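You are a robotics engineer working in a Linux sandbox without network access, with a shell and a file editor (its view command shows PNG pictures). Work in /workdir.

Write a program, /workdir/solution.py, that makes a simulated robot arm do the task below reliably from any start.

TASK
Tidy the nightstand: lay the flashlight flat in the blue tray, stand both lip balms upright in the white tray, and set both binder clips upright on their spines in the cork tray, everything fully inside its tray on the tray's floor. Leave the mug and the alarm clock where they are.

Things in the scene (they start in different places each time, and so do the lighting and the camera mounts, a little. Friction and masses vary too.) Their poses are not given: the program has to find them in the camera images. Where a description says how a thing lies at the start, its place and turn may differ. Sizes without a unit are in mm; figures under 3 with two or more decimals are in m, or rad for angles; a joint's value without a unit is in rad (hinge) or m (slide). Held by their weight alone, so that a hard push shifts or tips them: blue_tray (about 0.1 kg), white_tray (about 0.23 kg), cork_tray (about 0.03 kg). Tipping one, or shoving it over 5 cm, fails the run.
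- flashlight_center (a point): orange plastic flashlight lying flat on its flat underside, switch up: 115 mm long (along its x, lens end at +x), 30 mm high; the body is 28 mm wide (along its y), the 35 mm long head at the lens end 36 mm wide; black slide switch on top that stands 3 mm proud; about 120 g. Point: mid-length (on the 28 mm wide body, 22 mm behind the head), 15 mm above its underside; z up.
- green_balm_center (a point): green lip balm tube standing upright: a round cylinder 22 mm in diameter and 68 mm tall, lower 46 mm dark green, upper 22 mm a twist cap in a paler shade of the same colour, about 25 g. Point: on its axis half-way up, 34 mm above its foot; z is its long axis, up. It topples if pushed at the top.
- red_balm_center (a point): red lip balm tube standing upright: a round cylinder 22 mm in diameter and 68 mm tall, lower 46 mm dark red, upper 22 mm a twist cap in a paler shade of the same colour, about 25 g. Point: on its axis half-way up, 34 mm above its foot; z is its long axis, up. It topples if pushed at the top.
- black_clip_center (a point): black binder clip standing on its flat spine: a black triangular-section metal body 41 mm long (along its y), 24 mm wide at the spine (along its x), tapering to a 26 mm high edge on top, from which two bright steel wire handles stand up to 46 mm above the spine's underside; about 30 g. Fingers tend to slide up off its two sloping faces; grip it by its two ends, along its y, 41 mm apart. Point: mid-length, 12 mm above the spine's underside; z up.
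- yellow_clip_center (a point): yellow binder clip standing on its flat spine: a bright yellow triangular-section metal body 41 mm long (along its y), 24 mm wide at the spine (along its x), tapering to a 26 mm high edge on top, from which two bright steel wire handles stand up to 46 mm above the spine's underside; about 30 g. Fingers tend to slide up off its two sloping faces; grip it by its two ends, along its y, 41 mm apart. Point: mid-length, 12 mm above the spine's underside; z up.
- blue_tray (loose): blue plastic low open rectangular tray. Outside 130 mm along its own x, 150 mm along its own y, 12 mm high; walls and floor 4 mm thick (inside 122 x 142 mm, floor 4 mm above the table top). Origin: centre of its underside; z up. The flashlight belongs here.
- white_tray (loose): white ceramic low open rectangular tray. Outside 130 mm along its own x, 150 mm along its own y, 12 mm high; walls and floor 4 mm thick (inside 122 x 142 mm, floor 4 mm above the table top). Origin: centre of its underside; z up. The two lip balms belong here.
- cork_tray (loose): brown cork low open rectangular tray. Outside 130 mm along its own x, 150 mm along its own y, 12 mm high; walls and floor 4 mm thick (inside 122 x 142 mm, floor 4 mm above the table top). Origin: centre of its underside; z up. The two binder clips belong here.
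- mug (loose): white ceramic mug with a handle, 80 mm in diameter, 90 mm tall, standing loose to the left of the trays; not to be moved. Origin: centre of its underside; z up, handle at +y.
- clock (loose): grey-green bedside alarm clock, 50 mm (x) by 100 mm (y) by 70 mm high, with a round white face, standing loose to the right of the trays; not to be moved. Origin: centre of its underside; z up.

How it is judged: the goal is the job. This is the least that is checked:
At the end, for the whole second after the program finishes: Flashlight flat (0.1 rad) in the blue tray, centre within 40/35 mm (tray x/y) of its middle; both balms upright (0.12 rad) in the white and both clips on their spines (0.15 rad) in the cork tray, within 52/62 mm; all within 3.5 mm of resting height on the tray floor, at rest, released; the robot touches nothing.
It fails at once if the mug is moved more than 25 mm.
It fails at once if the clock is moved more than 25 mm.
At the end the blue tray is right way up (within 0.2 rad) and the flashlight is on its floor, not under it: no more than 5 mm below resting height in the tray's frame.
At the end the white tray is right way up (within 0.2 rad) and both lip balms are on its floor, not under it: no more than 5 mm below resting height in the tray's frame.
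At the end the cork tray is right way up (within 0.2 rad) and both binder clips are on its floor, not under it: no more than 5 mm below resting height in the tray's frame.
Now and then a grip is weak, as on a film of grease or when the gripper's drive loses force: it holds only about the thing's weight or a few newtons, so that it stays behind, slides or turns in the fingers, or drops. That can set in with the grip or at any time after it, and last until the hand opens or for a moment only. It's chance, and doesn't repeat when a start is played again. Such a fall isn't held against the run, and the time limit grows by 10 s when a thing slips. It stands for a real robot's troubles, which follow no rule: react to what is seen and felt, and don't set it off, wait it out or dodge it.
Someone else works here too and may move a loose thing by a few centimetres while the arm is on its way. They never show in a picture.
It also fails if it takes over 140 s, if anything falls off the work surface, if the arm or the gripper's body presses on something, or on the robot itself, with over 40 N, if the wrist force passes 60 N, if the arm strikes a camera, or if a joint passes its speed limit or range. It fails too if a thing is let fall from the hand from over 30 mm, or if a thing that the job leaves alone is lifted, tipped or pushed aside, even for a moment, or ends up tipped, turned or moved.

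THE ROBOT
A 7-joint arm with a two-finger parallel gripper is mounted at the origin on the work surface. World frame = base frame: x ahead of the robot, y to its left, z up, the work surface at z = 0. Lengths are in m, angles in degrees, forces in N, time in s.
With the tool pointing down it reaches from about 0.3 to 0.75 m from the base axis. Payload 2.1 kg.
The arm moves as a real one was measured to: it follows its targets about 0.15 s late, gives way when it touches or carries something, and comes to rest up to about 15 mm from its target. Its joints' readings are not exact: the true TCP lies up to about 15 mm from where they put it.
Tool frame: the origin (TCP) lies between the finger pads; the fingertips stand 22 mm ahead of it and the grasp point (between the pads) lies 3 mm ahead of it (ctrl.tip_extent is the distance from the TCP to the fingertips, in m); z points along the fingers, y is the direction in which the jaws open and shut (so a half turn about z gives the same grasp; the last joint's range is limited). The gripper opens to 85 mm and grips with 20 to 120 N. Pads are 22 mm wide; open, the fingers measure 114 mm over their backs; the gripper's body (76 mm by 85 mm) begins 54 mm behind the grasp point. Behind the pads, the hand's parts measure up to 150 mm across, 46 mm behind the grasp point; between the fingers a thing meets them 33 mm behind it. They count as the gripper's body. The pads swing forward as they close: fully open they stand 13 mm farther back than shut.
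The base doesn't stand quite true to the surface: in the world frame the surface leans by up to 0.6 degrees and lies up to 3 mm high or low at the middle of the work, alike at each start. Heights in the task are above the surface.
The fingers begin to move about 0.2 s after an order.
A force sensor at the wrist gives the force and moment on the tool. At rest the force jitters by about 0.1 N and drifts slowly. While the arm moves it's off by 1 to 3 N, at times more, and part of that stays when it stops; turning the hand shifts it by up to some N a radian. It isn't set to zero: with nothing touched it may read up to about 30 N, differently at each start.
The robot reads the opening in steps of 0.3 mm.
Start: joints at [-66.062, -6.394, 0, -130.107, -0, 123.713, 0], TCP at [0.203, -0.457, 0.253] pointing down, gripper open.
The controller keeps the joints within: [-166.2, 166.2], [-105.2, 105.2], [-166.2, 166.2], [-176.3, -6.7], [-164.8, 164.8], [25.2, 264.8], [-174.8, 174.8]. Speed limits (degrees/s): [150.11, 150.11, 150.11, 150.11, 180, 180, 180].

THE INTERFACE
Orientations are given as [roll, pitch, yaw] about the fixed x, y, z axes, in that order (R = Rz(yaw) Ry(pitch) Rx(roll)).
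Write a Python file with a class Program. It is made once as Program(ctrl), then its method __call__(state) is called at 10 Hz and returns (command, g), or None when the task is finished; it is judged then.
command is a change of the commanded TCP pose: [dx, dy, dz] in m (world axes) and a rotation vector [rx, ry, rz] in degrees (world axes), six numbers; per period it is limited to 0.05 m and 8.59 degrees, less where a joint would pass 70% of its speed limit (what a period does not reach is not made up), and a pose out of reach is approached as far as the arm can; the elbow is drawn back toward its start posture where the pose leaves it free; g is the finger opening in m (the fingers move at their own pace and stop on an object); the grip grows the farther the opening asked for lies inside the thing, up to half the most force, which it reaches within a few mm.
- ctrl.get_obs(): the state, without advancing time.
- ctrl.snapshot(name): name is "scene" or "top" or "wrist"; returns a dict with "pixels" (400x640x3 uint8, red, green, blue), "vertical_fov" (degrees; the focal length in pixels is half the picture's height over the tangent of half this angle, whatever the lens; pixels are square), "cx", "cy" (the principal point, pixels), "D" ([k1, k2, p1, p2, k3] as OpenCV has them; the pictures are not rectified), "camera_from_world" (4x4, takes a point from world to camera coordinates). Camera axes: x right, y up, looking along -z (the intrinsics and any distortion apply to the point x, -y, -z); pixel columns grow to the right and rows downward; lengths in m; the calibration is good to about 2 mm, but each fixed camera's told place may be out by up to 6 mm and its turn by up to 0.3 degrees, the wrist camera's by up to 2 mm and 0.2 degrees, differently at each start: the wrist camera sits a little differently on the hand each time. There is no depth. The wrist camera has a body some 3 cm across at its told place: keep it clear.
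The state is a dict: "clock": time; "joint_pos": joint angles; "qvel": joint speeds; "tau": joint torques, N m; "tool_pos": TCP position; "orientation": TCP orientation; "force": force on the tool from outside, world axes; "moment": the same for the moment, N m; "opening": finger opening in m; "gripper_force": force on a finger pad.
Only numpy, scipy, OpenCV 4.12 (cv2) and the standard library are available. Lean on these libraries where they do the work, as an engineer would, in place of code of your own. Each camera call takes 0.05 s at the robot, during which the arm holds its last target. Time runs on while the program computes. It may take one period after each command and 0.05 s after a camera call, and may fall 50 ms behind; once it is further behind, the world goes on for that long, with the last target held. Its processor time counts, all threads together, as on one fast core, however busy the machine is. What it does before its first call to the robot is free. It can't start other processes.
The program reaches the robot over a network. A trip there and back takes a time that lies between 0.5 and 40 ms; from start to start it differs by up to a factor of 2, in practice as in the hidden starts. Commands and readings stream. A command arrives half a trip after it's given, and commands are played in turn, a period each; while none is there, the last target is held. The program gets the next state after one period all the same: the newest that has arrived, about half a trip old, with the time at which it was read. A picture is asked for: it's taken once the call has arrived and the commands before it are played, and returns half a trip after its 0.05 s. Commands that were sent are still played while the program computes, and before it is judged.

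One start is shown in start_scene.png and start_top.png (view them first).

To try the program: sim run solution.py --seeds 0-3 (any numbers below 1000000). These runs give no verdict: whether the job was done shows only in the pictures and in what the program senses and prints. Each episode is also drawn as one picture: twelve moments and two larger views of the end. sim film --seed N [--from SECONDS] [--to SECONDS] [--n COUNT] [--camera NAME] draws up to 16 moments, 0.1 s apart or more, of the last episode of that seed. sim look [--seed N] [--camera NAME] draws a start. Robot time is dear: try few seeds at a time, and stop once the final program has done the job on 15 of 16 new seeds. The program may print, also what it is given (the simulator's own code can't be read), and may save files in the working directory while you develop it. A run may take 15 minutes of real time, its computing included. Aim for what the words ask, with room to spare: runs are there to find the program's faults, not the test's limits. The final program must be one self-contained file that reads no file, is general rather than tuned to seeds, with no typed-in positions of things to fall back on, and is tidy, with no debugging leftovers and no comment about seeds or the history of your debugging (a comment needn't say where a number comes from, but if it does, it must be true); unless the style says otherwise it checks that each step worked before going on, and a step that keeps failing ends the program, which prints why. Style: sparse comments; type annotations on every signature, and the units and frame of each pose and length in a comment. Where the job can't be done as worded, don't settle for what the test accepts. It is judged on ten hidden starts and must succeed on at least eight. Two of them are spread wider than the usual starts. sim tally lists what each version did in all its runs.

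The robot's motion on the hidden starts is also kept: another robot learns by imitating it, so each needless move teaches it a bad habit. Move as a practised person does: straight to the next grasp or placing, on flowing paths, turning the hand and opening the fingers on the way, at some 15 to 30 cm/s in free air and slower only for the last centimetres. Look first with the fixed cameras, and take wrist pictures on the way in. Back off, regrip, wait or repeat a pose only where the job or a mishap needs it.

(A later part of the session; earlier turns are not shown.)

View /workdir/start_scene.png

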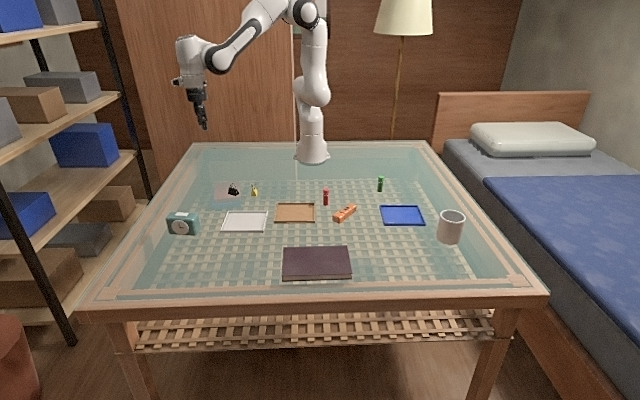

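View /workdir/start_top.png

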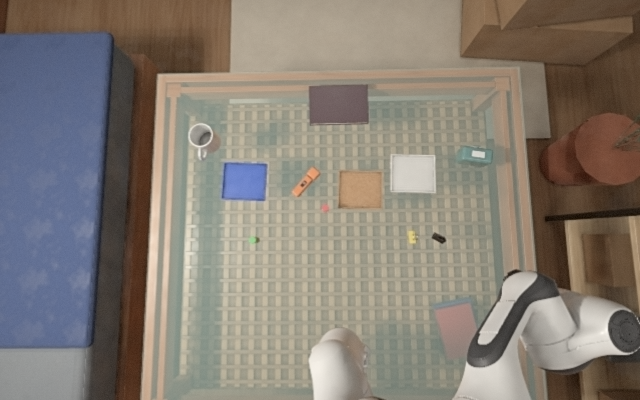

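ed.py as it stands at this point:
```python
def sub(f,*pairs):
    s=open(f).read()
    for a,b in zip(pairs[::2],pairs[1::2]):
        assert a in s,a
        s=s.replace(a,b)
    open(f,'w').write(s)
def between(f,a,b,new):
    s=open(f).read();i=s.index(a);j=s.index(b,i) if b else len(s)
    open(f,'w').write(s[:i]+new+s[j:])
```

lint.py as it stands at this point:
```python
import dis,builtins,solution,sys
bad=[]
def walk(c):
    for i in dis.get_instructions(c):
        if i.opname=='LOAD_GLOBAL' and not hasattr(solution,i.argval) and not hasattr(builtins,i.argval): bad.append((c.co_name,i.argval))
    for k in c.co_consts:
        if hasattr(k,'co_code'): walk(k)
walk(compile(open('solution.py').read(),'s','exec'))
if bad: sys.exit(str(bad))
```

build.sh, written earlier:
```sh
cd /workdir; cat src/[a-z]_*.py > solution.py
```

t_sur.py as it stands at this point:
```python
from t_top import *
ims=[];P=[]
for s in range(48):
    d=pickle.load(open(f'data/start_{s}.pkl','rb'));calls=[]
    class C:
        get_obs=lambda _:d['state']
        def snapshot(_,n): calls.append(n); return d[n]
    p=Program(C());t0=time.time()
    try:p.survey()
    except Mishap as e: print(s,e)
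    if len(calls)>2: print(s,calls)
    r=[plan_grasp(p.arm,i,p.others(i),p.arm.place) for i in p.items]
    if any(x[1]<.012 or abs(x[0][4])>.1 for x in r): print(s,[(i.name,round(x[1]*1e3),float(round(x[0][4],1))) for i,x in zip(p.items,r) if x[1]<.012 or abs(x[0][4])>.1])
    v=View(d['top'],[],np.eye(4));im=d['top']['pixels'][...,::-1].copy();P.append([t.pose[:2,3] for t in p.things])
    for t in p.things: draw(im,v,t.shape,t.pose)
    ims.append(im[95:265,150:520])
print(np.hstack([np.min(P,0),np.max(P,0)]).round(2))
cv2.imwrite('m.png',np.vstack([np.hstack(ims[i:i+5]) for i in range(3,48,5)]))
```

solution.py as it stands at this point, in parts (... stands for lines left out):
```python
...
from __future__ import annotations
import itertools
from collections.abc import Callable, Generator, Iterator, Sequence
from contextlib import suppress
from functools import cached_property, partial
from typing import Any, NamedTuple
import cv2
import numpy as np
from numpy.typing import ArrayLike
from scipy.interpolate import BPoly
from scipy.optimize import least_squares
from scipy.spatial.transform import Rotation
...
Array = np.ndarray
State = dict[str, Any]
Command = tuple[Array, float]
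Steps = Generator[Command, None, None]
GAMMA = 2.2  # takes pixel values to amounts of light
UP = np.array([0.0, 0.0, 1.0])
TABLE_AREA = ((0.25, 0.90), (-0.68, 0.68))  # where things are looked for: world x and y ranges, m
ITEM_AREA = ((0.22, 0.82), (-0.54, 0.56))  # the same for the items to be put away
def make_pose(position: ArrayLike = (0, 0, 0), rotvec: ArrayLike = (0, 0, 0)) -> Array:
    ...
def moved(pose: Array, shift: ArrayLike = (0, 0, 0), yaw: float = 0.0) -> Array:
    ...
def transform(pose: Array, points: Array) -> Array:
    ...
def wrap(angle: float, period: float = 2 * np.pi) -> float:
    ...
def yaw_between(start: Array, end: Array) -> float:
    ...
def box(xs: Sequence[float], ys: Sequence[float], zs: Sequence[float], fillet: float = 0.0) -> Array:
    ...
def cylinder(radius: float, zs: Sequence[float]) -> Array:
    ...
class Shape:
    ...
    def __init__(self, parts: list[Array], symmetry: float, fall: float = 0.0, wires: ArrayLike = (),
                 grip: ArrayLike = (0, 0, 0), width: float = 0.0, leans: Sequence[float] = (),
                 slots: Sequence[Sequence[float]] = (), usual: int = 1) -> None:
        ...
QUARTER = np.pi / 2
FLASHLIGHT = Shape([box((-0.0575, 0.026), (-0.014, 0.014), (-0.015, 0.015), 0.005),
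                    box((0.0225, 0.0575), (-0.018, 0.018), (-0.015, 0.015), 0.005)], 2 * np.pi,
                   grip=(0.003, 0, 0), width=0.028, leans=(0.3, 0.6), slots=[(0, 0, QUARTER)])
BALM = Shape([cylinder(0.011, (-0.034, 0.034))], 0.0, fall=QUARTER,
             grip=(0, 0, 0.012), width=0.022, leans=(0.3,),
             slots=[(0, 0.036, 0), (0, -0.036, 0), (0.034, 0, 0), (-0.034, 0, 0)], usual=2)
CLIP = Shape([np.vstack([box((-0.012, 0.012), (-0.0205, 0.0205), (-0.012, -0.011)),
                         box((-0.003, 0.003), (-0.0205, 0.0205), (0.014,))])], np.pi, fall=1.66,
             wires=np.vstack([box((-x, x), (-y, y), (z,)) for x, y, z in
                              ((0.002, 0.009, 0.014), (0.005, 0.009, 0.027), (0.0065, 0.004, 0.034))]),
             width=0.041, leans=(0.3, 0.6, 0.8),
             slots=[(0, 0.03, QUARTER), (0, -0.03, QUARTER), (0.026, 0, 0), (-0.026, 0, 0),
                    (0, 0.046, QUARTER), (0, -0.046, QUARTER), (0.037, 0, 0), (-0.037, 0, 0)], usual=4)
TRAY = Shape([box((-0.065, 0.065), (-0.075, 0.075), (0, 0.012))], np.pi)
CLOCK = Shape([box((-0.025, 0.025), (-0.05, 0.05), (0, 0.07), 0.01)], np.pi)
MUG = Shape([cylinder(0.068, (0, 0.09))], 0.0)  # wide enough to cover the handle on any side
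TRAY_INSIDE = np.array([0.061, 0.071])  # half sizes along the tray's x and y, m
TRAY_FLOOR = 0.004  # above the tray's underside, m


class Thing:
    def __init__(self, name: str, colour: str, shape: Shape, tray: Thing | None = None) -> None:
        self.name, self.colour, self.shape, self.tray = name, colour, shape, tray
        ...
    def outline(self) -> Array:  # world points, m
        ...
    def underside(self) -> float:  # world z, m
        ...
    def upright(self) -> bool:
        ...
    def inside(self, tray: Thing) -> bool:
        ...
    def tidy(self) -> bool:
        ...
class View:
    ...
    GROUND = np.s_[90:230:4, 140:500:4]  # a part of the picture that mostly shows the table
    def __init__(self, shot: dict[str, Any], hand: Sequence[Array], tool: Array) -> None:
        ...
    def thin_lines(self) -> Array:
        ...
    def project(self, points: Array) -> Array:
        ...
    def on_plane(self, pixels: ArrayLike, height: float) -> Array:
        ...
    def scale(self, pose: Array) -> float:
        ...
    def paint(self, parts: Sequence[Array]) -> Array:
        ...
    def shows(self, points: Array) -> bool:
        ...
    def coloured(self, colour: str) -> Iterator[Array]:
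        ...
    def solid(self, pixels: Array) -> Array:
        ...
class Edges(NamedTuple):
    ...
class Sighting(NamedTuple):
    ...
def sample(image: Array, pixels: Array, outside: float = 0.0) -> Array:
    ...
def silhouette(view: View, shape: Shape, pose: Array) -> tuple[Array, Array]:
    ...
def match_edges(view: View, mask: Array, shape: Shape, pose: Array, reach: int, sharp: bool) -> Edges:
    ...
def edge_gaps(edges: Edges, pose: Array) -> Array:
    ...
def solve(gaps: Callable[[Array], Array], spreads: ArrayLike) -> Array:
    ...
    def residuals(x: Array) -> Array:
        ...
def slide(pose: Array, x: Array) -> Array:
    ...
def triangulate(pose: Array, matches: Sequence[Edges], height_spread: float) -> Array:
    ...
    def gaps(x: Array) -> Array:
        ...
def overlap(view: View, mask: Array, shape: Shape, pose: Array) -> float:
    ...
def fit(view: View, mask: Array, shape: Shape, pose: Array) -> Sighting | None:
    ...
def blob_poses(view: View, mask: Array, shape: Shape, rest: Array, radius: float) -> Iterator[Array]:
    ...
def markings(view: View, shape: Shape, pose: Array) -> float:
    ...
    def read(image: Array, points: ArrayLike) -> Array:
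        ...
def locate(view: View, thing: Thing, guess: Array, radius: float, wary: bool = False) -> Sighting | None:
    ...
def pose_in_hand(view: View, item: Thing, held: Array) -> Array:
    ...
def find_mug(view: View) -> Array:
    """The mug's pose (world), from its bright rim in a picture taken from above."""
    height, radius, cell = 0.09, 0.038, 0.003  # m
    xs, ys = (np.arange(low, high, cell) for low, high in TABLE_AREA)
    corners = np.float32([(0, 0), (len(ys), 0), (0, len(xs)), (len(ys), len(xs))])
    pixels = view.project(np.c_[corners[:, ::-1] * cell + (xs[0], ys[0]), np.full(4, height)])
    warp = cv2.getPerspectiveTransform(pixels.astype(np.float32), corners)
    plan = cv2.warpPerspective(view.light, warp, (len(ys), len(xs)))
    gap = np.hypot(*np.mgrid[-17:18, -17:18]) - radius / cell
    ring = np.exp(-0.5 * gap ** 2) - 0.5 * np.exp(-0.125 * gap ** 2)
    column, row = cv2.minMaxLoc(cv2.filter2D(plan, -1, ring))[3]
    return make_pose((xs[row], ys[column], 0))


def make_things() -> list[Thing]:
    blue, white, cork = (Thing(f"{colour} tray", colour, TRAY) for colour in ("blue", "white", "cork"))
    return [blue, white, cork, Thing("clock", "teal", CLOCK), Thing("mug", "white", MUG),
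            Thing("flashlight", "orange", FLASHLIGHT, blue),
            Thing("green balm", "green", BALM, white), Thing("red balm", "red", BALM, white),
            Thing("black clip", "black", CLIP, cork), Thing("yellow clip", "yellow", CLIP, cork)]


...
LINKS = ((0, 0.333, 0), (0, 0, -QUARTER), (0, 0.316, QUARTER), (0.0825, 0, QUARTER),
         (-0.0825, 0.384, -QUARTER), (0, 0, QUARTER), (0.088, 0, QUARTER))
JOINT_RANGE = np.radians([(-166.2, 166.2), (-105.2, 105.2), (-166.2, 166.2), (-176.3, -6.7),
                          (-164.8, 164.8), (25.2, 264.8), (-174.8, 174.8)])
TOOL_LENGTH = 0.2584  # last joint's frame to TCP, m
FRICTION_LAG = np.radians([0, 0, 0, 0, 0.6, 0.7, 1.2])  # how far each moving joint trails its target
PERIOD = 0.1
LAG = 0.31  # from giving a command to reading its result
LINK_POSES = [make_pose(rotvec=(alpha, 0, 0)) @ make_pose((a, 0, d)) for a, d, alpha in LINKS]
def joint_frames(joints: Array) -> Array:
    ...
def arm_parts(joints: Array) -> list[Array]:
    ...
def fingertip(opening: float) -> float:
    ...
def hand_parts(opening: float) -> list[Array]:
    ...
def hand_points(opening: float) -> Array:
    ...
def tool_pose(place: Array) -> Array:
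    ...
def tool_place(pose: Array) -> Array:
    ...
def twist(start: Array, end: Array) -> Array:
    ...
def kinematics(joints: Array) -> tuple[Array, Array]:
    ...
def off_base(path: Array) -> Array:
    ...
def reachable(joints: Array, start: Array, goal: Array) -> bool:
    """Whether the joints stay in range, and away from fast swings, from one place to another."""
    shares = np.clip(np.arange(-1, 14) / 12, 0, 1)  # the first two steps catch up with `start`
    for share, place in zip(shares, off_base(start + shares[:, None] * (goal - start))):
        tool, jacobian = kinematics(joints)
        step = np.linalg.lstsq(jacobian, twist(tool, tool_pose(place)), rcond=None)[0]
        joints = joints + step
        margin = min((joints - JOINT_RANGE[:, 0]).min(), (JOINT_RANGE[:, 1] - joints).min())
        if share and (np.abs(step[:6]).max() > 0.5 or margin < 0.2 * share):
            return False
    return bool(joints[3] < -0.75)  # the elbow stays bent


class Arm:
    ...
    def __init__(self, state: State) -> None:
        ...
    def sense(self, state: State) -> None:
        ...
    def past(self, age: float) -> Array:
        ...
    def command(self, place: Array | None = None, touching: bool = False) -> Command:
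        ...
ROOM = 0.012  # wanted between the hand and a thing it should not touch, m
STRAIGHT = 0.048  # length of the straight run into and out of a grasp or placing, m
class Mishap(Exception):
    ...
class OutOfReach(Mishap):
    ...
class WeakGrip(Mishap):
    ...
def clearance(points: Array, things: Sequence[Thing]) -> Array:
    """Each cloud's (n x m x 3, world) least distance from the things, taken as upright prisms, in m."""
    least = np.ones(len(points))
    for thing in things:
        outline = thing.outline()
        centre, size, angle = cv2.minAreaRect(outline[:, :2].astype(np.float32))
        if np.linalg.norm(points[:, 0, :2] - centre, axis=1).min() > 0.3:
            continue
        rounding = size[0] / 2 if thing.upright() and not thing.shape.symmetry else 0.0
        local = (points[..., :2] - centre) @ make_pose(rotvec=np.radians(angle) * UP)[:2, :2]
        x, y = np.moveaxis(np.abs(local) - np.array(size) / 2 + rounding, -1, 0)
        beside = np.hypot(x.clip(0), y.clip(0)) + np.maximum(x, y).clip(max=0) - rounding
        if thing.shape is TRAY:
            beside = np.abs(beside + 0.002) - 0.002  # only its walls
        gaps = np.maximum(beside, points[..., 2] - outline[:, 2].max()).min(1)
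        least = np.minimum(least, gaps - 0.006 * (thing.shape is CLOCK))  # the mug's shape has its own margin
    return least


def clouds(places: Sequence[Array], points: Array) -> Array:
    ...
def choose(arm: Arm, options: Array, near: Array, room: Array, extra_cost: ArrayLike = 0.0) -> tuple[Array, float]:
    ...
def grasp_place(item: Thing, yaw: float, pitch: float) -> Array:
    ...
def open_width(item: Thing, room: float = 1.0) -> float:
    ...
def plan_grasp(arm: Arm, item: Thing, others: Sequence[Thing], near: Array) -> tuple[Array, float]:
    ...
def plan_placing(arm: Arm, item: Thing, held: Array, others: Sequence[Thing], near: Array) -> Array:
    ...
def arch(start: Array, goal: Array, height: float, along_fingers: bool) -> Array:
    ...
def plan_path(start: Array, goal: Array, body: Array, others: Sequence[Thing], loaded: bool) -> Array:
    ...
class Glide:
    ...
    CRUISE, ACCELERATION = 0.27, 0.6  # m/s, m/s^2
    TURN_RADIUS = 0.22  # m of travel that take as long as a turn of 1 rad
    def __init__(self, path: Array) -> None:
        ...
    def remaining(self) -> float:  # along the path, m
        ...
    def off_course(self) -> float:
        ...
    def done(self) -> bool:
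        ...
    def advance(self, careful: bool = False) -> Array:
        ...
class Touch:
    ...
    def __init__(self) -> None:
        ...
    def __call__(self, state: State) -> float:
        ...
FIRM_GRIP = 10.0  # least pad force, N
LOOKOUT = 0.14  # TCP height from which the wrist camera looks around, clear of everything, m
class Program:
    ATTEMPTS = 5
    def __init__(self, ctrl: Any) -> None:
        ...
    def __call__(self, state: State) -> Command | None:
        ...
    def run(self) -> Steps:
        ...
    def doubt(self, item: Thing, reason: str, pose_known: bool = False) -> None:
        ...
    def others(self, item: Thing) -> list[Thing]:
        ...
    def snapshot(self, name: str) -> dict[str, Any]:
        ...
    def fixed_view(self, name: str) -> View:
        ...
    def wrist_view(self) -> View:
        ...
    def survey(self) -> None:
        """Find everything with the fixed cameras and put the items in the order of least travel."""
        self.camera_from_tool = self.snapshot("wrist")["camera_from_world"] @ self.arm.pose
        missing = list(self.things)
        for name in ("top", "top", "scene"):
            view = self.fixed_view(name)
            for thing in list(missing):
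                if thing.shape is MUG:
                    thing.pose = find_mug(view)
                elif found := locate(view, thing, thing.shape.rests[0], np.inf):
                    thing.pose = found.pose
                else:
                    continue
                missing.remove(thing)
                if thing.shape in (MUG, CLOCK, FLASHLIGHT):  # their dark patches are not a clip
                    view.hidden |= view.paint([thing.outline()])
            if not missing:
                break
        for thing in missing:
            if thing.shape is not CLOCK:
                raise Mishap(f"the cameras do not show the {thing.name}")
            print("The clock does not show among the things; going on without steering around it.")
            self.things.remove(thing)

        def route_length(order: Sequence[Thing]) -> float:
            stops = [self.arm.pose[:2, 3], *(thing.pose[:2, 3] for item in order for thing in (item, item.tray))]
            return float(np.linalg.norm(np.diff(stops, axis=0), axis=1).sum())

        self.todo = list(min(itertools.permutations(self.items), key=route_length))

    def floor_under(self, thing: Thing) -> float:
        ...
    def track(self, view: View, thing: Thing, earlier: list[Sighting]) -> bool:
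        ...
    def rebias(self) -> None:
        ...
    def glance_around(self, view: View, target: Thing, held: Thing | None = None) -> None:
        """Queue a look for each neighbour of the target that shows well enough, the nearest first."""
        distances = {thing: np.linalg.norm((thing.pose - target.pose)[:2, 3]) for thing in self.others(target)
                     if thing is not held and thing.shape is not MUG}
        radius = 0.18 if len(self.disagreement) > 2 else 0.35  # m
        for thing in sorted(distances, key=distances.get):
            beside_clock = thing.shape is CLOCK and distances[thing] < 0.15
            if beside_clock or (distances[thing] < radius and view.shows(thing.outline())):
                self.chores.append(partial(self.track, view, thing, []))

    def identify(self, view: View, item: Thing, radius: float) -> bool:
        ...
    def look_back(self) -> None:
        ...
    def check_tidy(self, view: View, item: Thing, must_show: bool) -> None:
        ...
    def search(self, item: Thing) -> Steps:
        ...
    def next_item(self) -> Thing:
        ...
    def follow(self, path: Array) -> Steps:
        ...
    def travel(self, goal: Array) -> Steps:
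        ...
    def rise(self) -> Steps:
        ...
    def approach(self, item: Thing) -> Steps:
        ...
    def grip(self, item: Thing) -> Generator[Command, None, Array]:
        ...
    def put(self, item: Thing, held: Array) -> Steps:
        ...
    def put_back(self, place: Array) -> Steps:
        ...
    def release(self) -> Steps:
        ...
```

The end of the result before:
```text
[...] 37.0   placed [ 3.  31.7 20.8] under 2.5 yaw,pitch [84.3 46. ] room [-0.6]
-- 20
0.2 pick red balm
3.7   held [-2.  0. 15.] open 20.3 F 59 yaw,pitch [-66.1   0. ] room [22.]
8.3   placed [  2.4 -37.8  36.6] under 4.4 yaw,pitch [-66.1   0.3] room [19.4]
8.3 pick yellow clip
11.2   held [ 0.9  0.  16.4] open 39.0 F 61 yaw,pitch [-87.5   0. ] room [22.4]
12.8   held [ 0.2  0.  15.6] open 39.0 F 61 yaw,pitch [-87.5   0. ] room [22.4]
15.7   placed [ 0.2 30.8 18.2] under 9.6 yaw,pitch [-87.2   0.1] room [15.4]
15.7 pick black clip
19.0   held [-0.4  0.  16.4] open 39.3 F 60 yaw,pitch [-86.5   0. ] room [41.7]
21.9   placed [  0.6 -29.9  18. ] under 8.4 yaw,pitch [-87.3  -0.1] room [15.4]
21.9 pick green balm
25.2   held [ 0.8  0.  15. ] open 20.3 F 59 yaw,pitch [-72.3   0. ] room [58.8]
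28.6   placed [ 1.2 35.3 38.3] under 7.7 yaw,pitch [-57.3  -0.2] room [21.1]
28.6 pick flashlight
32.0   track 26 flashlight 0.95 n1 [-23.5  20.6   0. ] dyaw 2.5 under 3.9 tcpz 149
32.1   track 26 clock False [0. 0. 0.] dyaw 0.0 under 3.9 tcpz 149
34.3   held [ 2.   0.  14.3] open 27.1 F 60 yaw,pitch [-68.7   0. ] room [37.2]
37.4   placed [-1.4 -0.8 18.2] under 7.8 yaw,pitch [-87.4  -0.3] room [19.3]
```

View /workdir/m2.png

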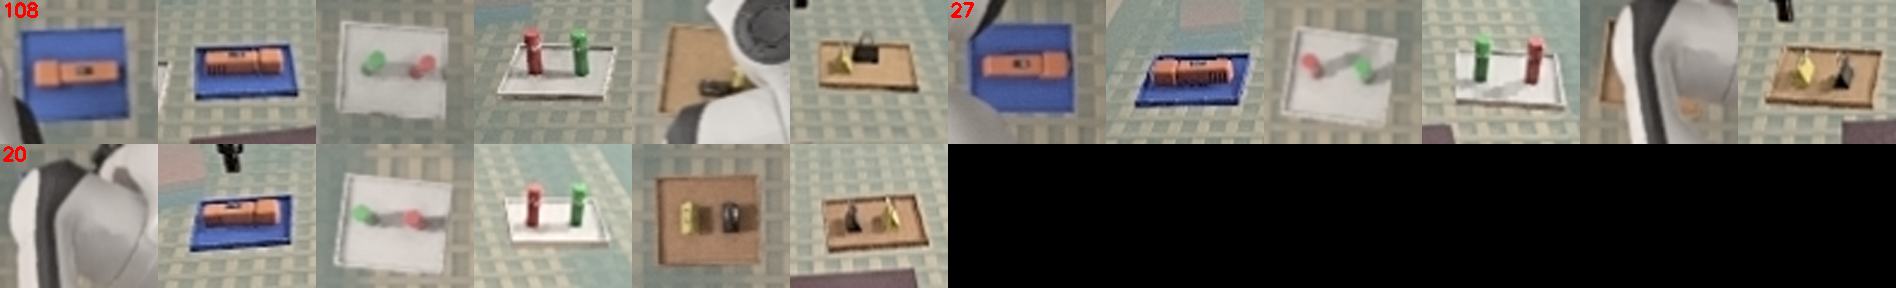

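```bash
cd /workdir; python3 - <<'E'
from ed import *
sub('src/b_robot.py','''        step = np.linalg.lstsq(jacobian, twist(tool, tool_pose(place)), rcond=None)[0]
''','''        elbow_pull = -0.5 * joints * np.eye(7)[2]
        step = elbow_pull + np.linalg.pinv(jacobian) @ (twist(tool, tool_pose(place)) - jacobian @ elbow_pull)
''')
sub('src/a_vision.py','''MUG = Shape([cylinder(0.068, (0, 0.09))], 0.0)  # wide enough to cover the handle on any side
''','''MUG = Shape([cylinder(0.042, (0, 0.09))], 0.0)
HANDLE = Shape([box((-0.012, 0.012), (0.035, 0.07), (0, 0.078))], 2 * np.pi)  # in the mug's frame
''','from its bright rim in','from its bright rim and handle in','''    return make_pose((xs[row], ys[column], 0))
''','''    poses = [make_pose((xs[row], ys[column], 0), yaw * UP) for yaw in np.radians(np.arange(0, 360, 5))]
    handle_top = np.linspace((0, 0.046, 0.07), (0, 0.062, 0.07), 6)  # mug's frame, m
    return max(poses, key=lambda pose: sample(view.rgb, view.project(transform(pose, handle_top))[None])[..., 2].sum())
''','''Thing("clock", "teal", CLOCK), Thing("mug", "white", MUG),
''','''Thing("clock", "teal", CLOCK),
            Thing("mug", "white", MUG), Thing("mug's handle", "white", HANDLE),
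''')
sub('src/c_plan.py','''gaps - 0.006 * (thing.shape is CLOCK))  # the mug's shape has its own margin''','''gaps - 0.006 * (thing.shape in (CLOCK, MUG, HANDLE)))  # a wider berth for these''')
sub('src/d_task.py','if thing.shape is MUG:','if thing.shape in (MUG, HANDLE):','(MUG, CLOCK, FLASHLIGHT):','(MUG, HANDLE, CLOCK, FLASHLIGHT):','thing.shape is not MUG}','thing.shape not in (MUG, HANDLE)}')
sub('t_sur.py',"    ims.append(im[95:265,150:520])","""    im=cv2.resize(d['top']['pixels'][...,::-1],None,fx=3,fy=3,interpolation=cv2.INTER_CUBIC);m=p.things[4];draw(im,v,MUG,m.pose,3);draw(im,v,HANDLE,m.pose,3);c=(3*v.project(m.pose[None,:3,3]+.05*UP)[0]).astype(int);ims.append(im[c[1]-80:c[1]+100,c[0]-95:c[0]+95])""","np.hstack(ims[i:i+5]) for i in range(3,48,5)","np.hstack(ims[i:i+8]) for i in range(0,48,8)")
E
sh build.sh; python3 lint.py; awk 'length>120{print FNR}' solution.py; python3 t_sur.py; python3 - <<'E'
from solution import *
import pickle
d=pickle.load(open('data/run_27.pkl','rb'))
st=[l[0] for l in d['log'] if l[0]['clock']>36.9][0]
for t in make_things():
    if t.name in d['final']: t.pose=d['final'][t.name];print(t.name,1e3*clearance(transform(Arm(st).pose,hand_points(.067))[None],[t]))
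E
```

View /workdir/m.png

```text
2 [('black clip', 12, 0.0)]
8 [('red balm', 11, 0.0), ('yellow clip', 17, -0.3)]
10 [('yellow clip', 18, -0.3)]
14 [('flashlight', 11, 0.0), ('black clip', 11, 0.0)]
15 [('flashlight', 4, 0.0)]
18 [('yellow clip', 5, 0.0)]
19 [('flashlight', 11, 0.0), ('yellow clip', 15, -0.3)]
20 [('flashlight', 20, 0.3)]
23 [('black clip', 11, 0.0), ('yellow clip', 13, 0.3)]
25 [('flashlight', 10, -0.3), ('red balm', 12, 0.0), ('yellow clip', 11, 0.0)]
27 [('black clip', 22, 0.3)]
28 [('black clip', 0, 0.0)]
31 [('black clip', 11, 0.0)]
44 [('flashlight', 2, 0.0), ('black clip', 11, 0.0)]
45 [('yellow clip', 15, -0.3)]
[[ 0.51 -0.34  0.7   0.35]
 [ 0.48 -0.35  0.71  0.36]
 [ 0.49 -0.36  0.69  0.37]
 [ 0.55 -0.58  0.75 -0.41]
 [ 0.56  0.4   0.71  0.52]
 [ 0.56  0.4   0.71  0.52]
 [ 0.34 -0.42  0.57  0.41]
 [ 0.36 -0.39  0.56  0.43]
 [ 0.36 -0.43  0.56  0.39]
 [ 0.32 -0.43  0.57  0.4 ]
 [ 0.33 -0.36  0.55  0.36]]
blue tray [47.9300381]
white tray [1000.]
cork tray [10.60376817]
clock [1000.]
mug [1000.]
flashlight [52.38937444]
green balm [243.39221629]
red balm [1000.]
black clip [10.99676209]
yellow clip [-1.05356624]
```

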